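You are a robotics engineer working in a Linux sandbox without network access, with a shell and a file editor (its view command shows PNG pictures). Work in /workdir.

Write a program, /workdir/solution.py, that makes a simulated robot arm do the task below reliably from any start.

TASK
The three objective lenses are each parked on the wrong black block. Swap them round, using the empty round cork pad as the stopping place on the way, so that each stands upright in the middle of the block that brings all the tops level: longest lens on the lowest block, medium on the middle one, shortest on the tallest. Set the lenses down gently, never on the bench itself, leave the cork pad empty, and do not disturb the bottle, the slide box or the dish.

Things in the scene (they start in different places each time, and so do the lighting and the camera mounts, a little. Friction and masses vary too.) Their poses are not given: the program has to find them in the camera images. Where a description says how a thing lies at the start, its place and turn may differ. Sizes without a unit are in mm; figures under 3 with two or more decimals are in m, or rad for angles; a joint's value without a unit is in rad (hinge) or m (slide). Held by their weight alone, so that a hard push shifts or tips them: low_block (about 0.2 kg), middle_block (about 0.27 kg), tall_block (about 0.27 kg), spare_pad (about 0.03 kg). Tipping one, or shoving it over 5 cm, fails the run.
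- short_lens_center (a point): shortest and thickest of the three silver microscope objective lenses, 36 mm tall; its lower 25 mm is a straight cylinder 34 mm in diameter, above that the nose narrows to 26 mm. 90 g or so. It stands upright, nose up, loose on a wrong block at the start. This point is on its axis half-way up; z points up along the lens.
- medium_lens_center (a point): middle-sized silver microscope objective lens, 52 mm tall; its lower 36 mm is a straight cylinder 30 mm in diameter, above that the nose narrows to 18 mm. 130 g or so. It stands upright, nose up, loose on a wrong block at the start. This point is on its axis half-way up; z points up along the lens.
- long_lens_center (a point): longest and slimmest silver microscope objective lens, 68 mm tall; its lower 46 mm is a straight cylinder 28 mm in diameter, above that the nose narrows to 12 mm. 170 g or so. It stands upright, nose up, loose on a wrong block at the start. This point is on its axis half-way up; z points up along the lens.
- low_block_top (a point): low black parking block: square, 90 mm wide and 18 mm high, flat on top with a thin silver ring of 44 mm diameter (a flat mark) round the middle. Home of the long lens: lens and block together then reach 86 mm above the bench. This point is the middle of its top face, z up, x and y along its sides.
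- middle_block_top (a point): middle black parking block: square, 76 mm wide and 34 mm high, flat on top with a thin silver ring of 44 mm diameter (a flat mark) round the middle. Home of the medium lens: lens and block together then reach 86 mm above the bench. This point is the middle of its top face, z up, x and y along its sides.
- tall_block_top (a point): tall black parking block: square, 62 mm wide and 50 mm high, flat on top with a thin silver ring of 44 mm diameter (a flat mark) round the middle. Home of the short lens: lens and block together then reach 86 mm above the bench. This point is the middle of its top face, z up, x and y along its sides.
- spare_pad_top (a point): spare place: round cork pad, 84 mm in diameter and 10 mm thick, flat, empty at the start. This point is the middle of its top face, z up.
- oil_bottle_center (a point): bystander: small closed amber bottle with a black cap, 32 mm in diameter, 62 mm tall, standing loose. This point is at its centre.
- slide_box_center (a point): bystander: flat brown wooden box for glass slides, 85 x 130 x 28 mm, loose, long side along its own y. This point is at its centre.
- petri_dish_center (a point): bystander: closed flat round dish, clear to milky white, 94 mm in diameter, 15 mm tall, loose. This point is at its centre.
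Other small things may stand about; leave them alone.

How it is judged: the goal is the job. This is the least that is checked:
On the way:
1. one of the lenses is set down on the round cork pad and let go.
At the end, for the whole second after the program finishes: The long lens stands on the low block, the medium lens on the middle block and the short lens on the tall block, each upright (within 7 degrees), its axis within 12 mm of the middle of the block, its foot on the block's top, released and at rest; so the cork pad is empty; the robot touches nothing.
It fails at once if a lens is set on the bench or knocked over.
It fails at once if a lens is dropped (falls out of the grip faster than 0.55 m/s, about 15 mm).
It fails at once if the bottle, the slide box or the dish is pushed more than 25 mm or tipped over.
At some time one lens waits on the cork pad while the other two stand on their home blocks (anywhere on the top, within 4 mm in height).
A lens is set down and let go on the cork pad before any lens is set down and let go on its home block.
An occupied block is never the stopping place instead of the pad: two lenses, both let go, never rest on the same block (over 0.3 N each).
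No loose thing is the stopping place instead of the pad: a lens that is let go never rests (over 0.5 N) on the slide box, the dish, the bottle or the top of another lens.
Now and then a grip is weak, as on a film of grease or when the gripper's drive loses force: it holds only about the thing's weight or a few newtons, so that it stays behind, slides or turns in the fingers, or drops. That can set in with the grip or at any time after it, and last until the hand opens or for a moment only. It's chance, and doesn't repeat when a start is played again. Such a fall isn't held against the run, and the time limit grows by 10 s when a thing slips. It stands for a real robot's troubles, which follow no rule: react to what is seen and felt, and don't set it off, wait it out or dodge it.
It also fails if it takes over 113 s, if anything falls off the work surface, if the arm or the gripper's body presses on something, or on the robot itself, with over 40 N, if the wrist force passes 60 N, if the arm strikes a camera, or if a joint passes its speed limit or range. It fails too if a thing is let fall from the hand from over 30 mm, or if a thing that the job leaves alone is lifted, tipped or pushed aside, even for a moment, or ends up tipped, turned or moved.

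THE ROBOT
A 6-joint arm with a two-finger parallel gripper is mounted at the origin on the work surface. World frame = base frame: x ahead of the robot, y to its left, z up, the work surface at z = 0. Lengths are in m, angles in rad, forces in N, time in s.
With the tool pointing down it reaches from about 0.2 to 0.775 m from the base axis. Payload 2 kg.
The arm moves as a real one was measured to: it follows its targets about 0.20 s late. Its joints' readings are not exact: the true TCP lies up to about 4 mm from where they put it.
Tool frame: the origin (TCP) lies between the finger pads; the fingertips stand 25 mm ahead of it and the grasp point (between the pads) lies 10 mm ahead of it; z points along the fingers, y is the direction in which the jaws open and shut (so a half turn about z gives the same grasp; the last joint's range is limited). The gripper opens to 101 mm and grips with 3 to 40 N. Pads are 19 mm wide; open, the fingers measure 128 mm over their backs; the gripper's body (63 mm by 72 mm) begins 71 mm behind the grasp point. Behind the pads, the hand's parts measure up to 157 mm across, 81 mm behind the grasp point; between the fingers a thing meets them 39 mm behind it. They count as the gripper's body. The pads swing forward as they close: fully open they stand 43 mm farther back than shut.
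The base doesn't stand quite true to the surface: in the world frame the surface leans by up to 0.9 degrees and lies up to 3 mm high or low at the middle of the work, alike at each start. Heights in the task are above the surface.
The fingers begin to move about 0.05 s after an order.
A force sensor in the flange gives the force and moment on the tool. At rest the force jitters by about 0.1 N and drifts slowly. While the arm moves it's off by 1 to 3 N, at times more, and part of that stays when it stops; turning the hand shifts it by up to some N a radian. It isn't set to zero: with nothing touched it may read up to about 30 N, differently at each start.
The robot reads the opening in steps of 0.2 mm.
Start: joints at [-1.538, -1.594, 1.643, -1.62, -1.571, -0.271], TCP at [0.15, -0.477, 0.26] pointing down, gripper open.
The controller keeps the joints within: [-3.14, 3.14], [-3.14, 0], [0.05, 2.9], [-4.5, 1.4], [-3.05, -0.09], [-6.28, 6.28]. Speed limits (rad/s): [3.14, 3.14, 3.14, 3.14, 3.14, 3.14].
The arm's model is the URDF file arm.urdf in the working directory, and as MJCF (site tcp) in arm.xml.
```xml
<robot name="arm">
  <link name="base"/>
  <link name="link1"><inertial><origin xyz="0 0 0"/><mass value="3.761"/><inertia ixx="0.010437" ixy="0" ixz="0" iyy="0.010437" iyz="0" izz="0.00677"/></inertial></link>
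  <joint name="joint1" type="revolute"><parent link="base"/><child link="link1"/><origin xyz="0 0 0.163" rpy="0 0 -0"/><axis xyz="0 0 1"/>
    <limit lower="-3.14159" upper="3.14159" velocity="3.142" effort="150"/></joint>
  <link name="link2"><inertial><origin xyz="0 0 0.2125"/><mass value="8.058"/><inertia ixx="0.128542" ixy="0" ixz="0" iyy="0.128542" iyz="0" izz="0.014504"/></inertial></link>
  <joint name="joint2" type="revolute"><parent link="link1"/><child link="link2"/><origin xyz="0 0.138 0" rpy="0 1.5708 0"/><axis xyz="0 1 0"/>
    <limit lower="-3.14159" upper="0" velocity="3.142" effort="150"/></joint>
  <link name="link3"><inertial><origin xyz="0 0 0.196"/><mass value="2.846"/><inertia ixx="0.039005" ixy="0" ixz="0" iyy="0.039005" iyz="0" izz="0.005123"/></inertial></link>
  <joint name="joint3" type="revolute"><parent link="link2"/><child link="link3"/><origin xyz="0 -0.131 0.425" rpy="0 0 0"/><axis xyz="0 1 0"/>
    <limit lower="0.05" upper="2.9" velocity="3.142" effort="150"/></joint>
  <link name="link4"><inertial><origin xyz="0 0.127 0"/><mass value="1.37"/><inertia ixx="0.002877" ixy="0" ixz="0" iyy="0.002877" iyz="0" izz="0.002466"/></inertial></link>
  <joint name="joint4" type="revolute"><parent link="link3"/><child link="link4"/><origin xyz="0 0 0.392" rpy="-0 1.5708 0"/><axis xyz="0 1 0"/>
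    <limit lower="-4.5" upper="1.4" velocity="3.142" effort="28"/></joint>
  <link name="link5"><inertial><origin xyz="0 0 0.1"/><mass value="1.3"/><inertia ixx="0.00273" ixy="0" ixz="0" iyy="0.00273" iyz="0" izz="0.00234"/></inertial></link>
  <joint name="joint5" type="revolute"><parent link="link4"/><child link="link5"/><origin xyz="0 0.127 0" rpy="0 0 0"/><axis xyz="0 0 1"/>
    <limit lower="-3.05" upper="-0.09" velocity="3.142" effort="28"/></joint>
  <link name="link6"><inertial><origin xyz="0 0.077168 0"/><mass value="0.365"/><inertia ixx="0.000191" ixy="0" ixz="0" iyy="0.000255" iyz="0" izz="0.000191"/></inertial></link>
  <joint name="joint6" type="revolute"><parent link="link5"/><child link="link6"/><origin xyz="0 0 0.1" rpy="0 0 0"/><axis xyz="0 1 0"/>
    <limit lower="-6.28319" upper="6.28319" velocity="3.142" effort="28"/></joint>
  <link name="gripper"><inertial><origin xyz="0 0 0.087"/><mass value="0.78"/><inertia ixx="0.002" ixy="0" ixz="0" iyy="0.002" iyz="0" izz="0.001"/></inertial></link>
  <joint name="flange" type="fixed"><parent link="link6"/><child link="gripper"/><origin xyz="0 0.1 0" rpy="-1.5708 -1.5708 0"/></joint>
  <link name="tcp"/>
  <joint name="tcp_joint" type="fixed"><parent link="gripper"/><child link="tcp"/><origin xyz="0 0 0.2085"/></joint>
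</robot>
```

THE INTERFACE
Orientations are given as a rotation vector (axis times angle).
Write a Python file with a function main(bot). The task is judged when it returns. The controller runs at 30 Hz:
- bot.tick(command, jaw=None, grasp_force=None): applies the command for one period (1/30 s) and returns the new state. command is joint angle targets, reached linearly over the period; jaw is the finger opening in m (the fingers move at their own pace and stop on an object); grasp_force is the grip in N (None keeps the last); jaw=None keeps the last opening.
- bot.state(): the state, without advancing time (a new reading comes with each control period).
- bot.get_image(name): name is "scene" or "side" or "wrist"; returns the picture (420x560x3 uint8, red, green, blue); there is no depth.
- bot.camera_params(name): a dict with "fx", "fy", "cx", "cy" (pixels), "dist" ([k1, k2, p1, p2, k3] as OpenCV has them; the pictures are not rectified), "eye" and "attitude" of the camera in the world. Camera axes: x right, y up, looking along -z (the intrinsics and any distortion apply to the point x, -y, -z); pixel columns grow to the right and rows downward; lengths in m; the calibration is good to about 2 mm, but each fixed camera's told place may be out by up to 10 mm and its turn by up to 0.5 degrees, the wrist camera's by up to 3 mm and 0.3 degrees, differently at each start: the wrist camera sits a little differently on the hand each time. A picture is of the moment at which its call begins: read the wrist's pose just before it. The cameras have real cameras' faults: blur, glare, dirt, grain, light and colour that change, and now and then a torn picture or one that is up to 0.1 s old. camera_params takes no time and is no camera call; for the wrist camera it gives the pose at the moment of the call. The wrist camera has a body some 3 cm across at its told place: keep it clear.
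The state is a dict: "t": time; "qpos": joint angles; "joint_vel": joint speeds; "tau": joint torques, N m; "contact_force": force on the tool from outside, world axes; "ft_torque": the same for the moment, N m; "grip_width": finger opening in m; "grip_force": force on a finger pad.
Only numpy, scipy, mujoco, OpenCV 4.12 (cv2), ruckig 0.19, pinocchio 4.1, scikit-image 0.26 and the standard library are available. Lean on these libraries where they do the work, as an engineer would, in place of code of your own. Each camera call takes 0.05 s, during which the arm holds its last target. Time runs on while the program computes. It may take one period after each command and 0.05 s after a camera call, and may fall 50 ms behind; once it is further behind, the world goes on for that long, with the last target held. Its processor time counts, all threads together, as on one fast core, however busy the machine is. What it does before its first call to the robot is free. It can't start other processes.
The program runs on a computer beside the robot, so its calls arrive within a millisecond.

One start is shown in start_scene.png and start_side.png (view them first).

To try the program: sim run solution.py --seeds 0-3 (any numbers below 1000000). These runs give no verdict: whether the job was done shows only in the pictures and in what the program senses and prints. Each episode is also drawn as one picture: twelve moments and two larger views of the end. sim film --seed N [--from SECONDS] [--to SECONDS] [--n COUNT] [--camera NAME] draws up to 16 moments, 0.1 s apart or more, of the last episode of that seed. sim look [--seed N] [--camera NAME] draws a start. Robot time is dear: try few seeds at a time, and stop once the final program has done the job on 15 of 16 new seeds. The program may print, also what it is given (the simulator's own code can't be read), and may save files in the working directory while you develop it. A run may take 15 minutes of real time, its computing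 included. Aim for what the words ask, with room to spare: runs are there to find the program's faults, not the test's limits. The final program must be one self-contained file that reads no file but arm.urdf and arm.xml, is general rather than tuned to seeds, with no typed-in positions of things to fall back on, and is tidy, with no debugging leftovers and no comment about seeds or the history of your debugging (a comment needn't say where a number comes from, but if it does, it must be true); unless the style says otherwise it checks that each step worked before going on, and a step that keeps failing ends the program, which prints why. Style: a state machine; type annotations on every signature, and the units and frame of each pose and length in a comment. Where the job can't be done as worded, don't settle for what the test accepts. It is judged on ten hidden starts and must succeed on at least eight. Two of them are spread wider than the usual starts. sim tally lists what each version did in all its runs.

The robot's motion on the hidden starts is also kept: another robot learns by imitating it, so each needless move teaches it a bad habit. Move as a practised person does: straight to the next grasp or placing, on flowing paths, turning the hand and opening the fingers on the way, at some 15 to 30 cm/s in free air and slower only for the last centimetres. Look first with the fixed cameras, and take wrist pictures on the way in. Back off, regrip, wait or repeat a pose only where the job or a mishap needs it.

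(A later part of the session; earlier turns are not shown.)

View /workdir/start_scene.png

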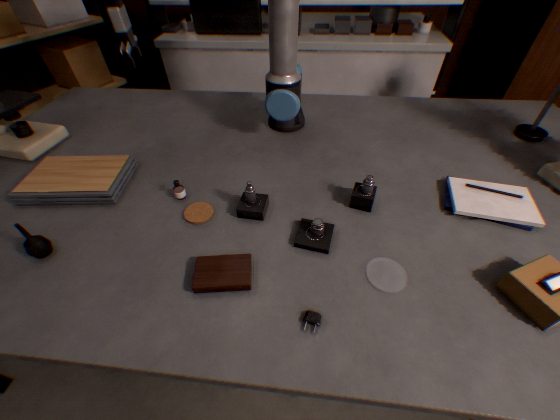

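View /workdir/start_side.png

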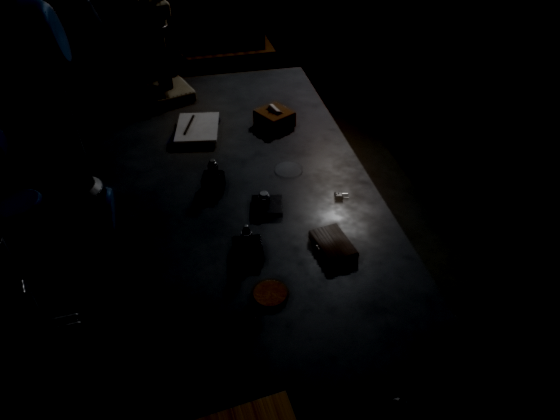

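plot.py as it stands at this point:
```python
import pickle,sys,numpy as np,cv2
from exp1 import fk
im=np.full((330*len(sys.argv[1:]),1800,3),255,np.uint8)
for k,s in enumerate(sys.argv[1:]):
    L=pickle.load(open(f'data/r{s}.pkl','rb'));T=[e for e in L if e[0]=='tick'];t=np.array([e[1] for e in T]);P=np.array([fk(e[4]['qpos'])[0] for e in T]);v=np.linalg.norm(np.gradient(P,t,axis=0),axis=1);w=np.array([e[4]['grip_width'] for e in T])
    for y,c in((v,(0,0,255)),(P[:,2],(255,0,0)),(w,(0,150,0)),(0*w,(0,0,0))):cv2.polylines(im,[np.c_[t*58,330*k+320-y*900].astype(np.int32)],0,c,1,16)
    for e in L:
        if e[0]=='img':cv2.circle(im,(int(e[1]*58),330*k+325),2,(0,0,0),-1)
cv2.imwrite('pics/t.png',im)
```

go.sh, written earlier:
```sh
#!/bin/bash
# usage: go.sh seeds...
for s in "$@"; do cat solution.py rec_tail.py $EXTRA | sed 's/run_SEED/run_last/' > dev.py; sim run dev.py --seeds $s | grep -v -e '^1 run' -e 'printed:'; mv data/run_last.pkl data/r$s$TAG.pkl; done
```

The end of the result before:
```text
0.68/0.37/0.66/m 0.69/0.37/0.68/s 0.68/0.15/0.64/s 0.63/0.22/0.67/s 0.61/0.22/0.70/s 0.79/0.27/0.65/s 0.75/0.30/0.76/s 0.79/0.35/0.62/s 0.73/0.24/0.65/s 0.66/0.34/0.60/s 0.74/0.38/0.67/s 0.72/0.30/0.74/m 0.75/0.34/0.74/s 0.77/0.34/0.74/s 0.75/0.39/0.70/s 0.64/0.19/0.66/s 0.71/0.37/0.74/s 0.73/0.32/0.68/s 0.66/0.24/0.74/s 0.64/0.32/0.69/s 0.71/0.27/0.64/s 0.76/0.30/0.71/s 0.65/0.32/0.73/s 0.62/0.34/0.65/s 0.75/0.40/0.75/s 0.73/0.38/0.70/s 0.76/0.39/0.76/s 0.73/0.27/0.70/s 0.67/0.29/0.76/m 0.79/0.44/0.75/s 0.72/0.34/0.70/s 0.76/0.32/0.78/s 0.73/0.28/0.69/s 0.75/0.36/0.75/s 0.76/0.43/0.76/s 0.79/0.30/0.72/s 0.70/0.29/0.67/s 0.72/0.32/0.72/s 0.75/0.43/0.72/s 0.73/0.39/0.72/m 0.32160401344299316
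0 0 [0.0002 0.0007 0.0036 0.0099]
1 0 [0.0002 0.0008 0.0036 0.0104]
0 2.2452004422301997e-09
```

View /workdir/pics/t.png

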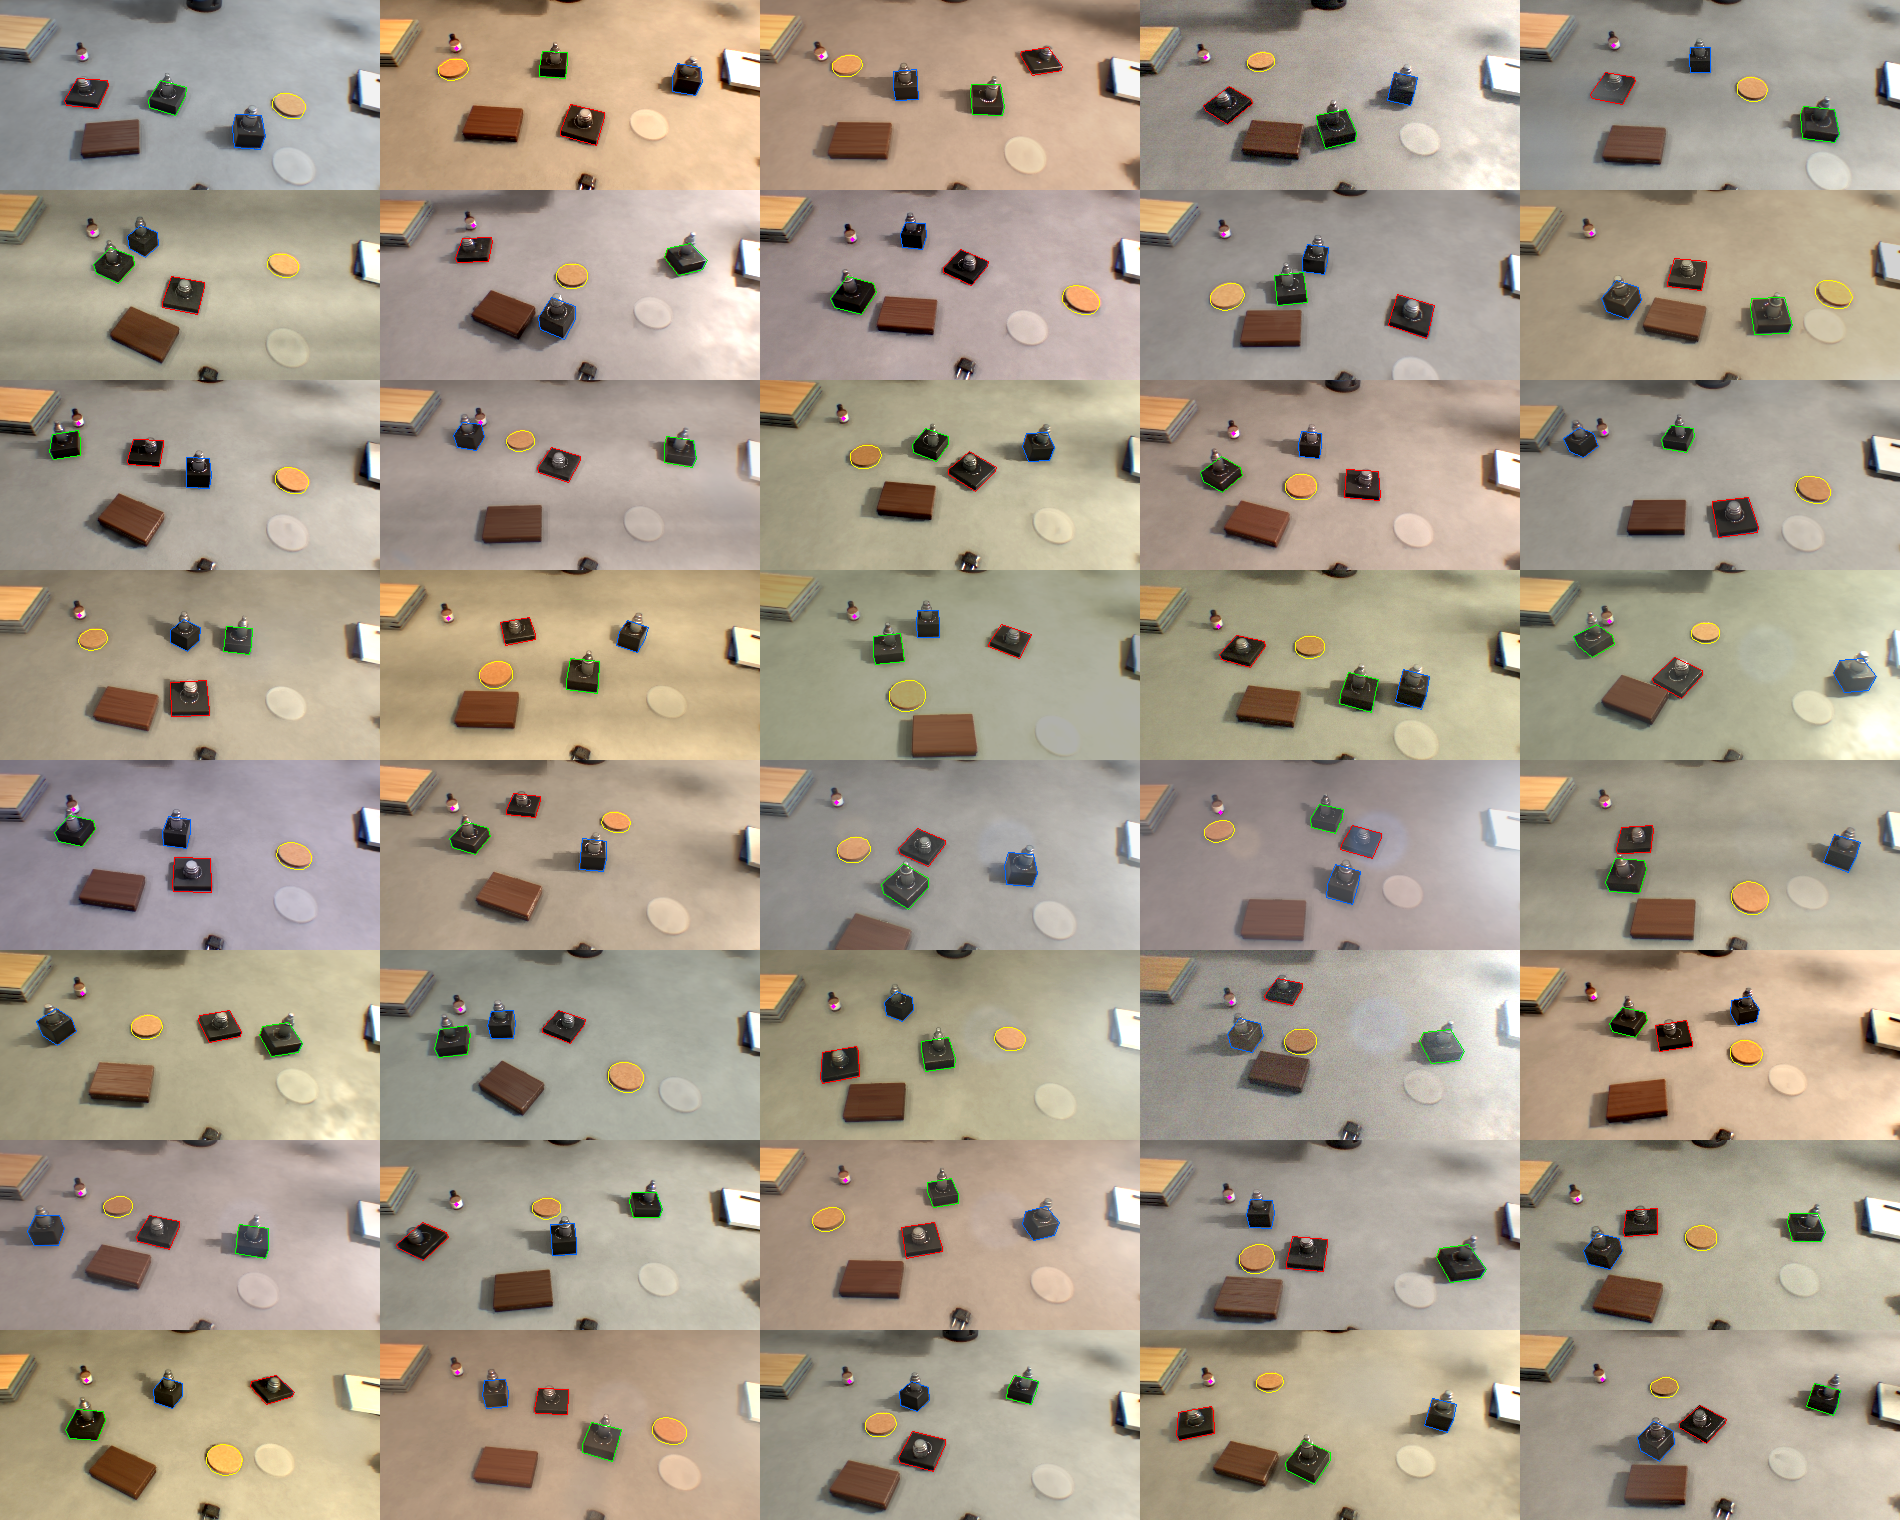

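```bash
cd /workdir; ./go.sh 100 102 108 114 131 139 | grep -v drawn; . ./inj.sh; inj 3 "{1:('drop',1.9),4:('weak',.8)}"; cat > audit.py <<'E'
import pickle,sys,numpy as np
from scipy.ndimage import median_filter
for s in sys.argv[1:]:
    L=pickle.load(open(f'data/r{s}.pkl','rb'));T=[e for e in L if e[0]=='tick'];t=np.array([e[1] for e in T]);F=np.array([e[4]['contact_force'] for e in T]);d=np.linalg.norm(F-median_filter(F,(21,1)),axis=1)
    ev=np.array([e[1] for e in L if e[0]=='call' and (e[2]=='grip' or e[4]=='State.RELEASE')]);free=np.abs(t[:,None]-ev).min(1)>.45
    sc=[]
    for e in L:
        if e[0]=='call' and e[2]=='fit_standing':f=e[4][0]
        if e[0]=='call' and e[2]=='release':sc.append(f)
    print(s,'free-air peak %.1f N at %.1f'%(d[free].max(),t[free][d[free].argmax()]),'release scores',sc)
E
python audit.py 100 102 108 114 131 139; python plot.py 100 102 114 131
```

View /workdir/pics/t.png

```text
seed 100: ran (26.97 s, 0.24 s of it while the program computed)
  peaks (forces smoothed over 0.04 s; joint_speed as a share of its limit): {'wrist_N': 15.71, 'joint_speed': 0.25}
      6.6 s  short lens stands on pad, 1.6 mm from the middle
     12.8 s  long lens stands on low, 0.9 mm from the middle
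     18.5 s  medium lens stands on middle, 1.2 mm from the middle
     24.8 s  short lens stands on tall, 1.2 mm from the middle
     25.7 s  all three lenses are home
seed 102: ran (28.47 s, 0.2 s of it while the program computed)
  peaks (forces smoothed over 0.04 s; joint_speed as a share of its limit): {'wrist_N': 10.31, 'joint_speed': 0.24}
      8.2 s  short lens stands on pad, 2.0 mm from the middle
     13.9 s  long lens stands on low, 1.0 mm from the middle
     19.6 s  medium lens stands on middle, 2.1 mm from the middle
     26.3 s  short lens stands on tall, 2.8 mm from the middle
     27.2 s  all three lenses are home
seed 108: ran (25.1 s, 0.25 s of it while the program computed)
  peaks (forces smoothed over 0.04 s; joint_speed as a share of its limit): {'wrist_N': 10.42, 'joint_speed': 0.22}
      6.5 s  long lens stands on pad, 1.3 mm from the middle
     11.8 s  medium lens stands on middle, 0.2 mm from the middle
     16.9 s  short lens stands on tall, 1.6 mm from the middle
     22.9 s  long lens stands on low, 2.9 mm from the middle
     23.8 s  all three lenses are home
seed 114: ran (26.47 s, 0.18 s of it while the program computed)
  peaks (forces smoothed over 0.04 s; joint_speed as a share of its limit): {'wrist_N': 13.39, 'joint_speed': 0.25}
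      4.3 s  the grip on the medium lens is slipping
      4.7 s  medium lens has to be gripped again
      7.8 s  medium lens stands on pad, 0.5 mm from the middle
     12.8 s  short lens stands on tall, 1.9 mm from the middle
     18.0 s  long lens stands on low, 1.0 mm from the middle
     24.2 s  medium lens stands on middle, 1.5 mm from the middle
     25.2 s  all three lenses are home
seed 131: ran (27.25 s, 0.2 s of it while the program computed)
  peaks (forces smoothed over 0.04 s; joint_speed as a share of its limit): {'wrist_N': 15.86, 'joint_speed': 0.22}
      7.4 s  short lens stands on pad, 2.1 mm from the middle
     14.7 s  long lens stands on low, 1.1 mm from the middle
     20.5 s  medium lens stands on middle, 1.1 mm from the middle
     25.1 s  short lens stands on tall, 0.7 mm from the middle
     25.9 s  all three lenses are home
seed 139: ran (28.74 s, 0.24 s of it while the program computed)
  peaks (forces smoothed over 0.04 s; joint_speed as a share of its limit): {'wrist_N': 13.1, 'joint_speed': 0.25}
      5.1 s  the grip on the short lens is slipping
      5.5 s  short lens has to be gripped again
      8.2 s  short lens stands on pad, 0.4 mm from the middle
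     14.8 s  long lens stands on low, 0.1 mm from the middle
     20.6 s  medium lens stands on middle, 1.1 mm from the middle
     26.6 s  short lens stands on tall, 1.4 mm from the middle
     27.4 s  all three lenses are home
seed 3: ran (42.08 s, 1.86 s of it while the program computed)
  peaks (forces smoothed over 0.04 s; joint_speed as a share of its limit): {'wrist_N': 15.39, 'joint_speed': 0.49}
      5.5 s  the grip on the medium lens is slipping
      5.8 s  the grip on the medium lens is slipping
      6.0 s  medium lens has left the fingers
      7.9 s  medium lens has to be gripped again
     17.7 s  medium lens stands on pad, 15.8 mm from the middle
     23.1 s  short lens stands on tall, 1.4 mm from the middle
     26.4 s  the grip on the long lens is slipping
     30.3 s  long lens has to be gripped again
     33.3 s  long lens stands on low, 1.1 mm from the middle
     39.9 s  medium lens stands on middle, 1.6 mm from the middle
     40.8 s  all three lenses are home
seed 3 drawn, picture: /workdir/pics/film_113_3.png
100 free-air peak 2.5 N at 17.7 release scores [0.45, 0.5, 0.44, 0.41]
102 free-air peak 2.1 N at 15.7 release scores [0.43, 0.32, 0.37, 0.53]
108 free-air peak 2.2 N at 1.2 release scores [0.34, 0.48, 0.5, 0.49]
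114 free-air peak 2.3 N at 6.6 release scores [0.52, 0.38, 0.61, 0.56, 0.62]
131 free-air peak 2.1 N at 12.3 release scores [0.41, 0.37, 0.57, 0.47]
139 free-air peak 2.4 N at 2.5 release scores [0.38, 0.33, 0.41, 0.43, 0.41]
```

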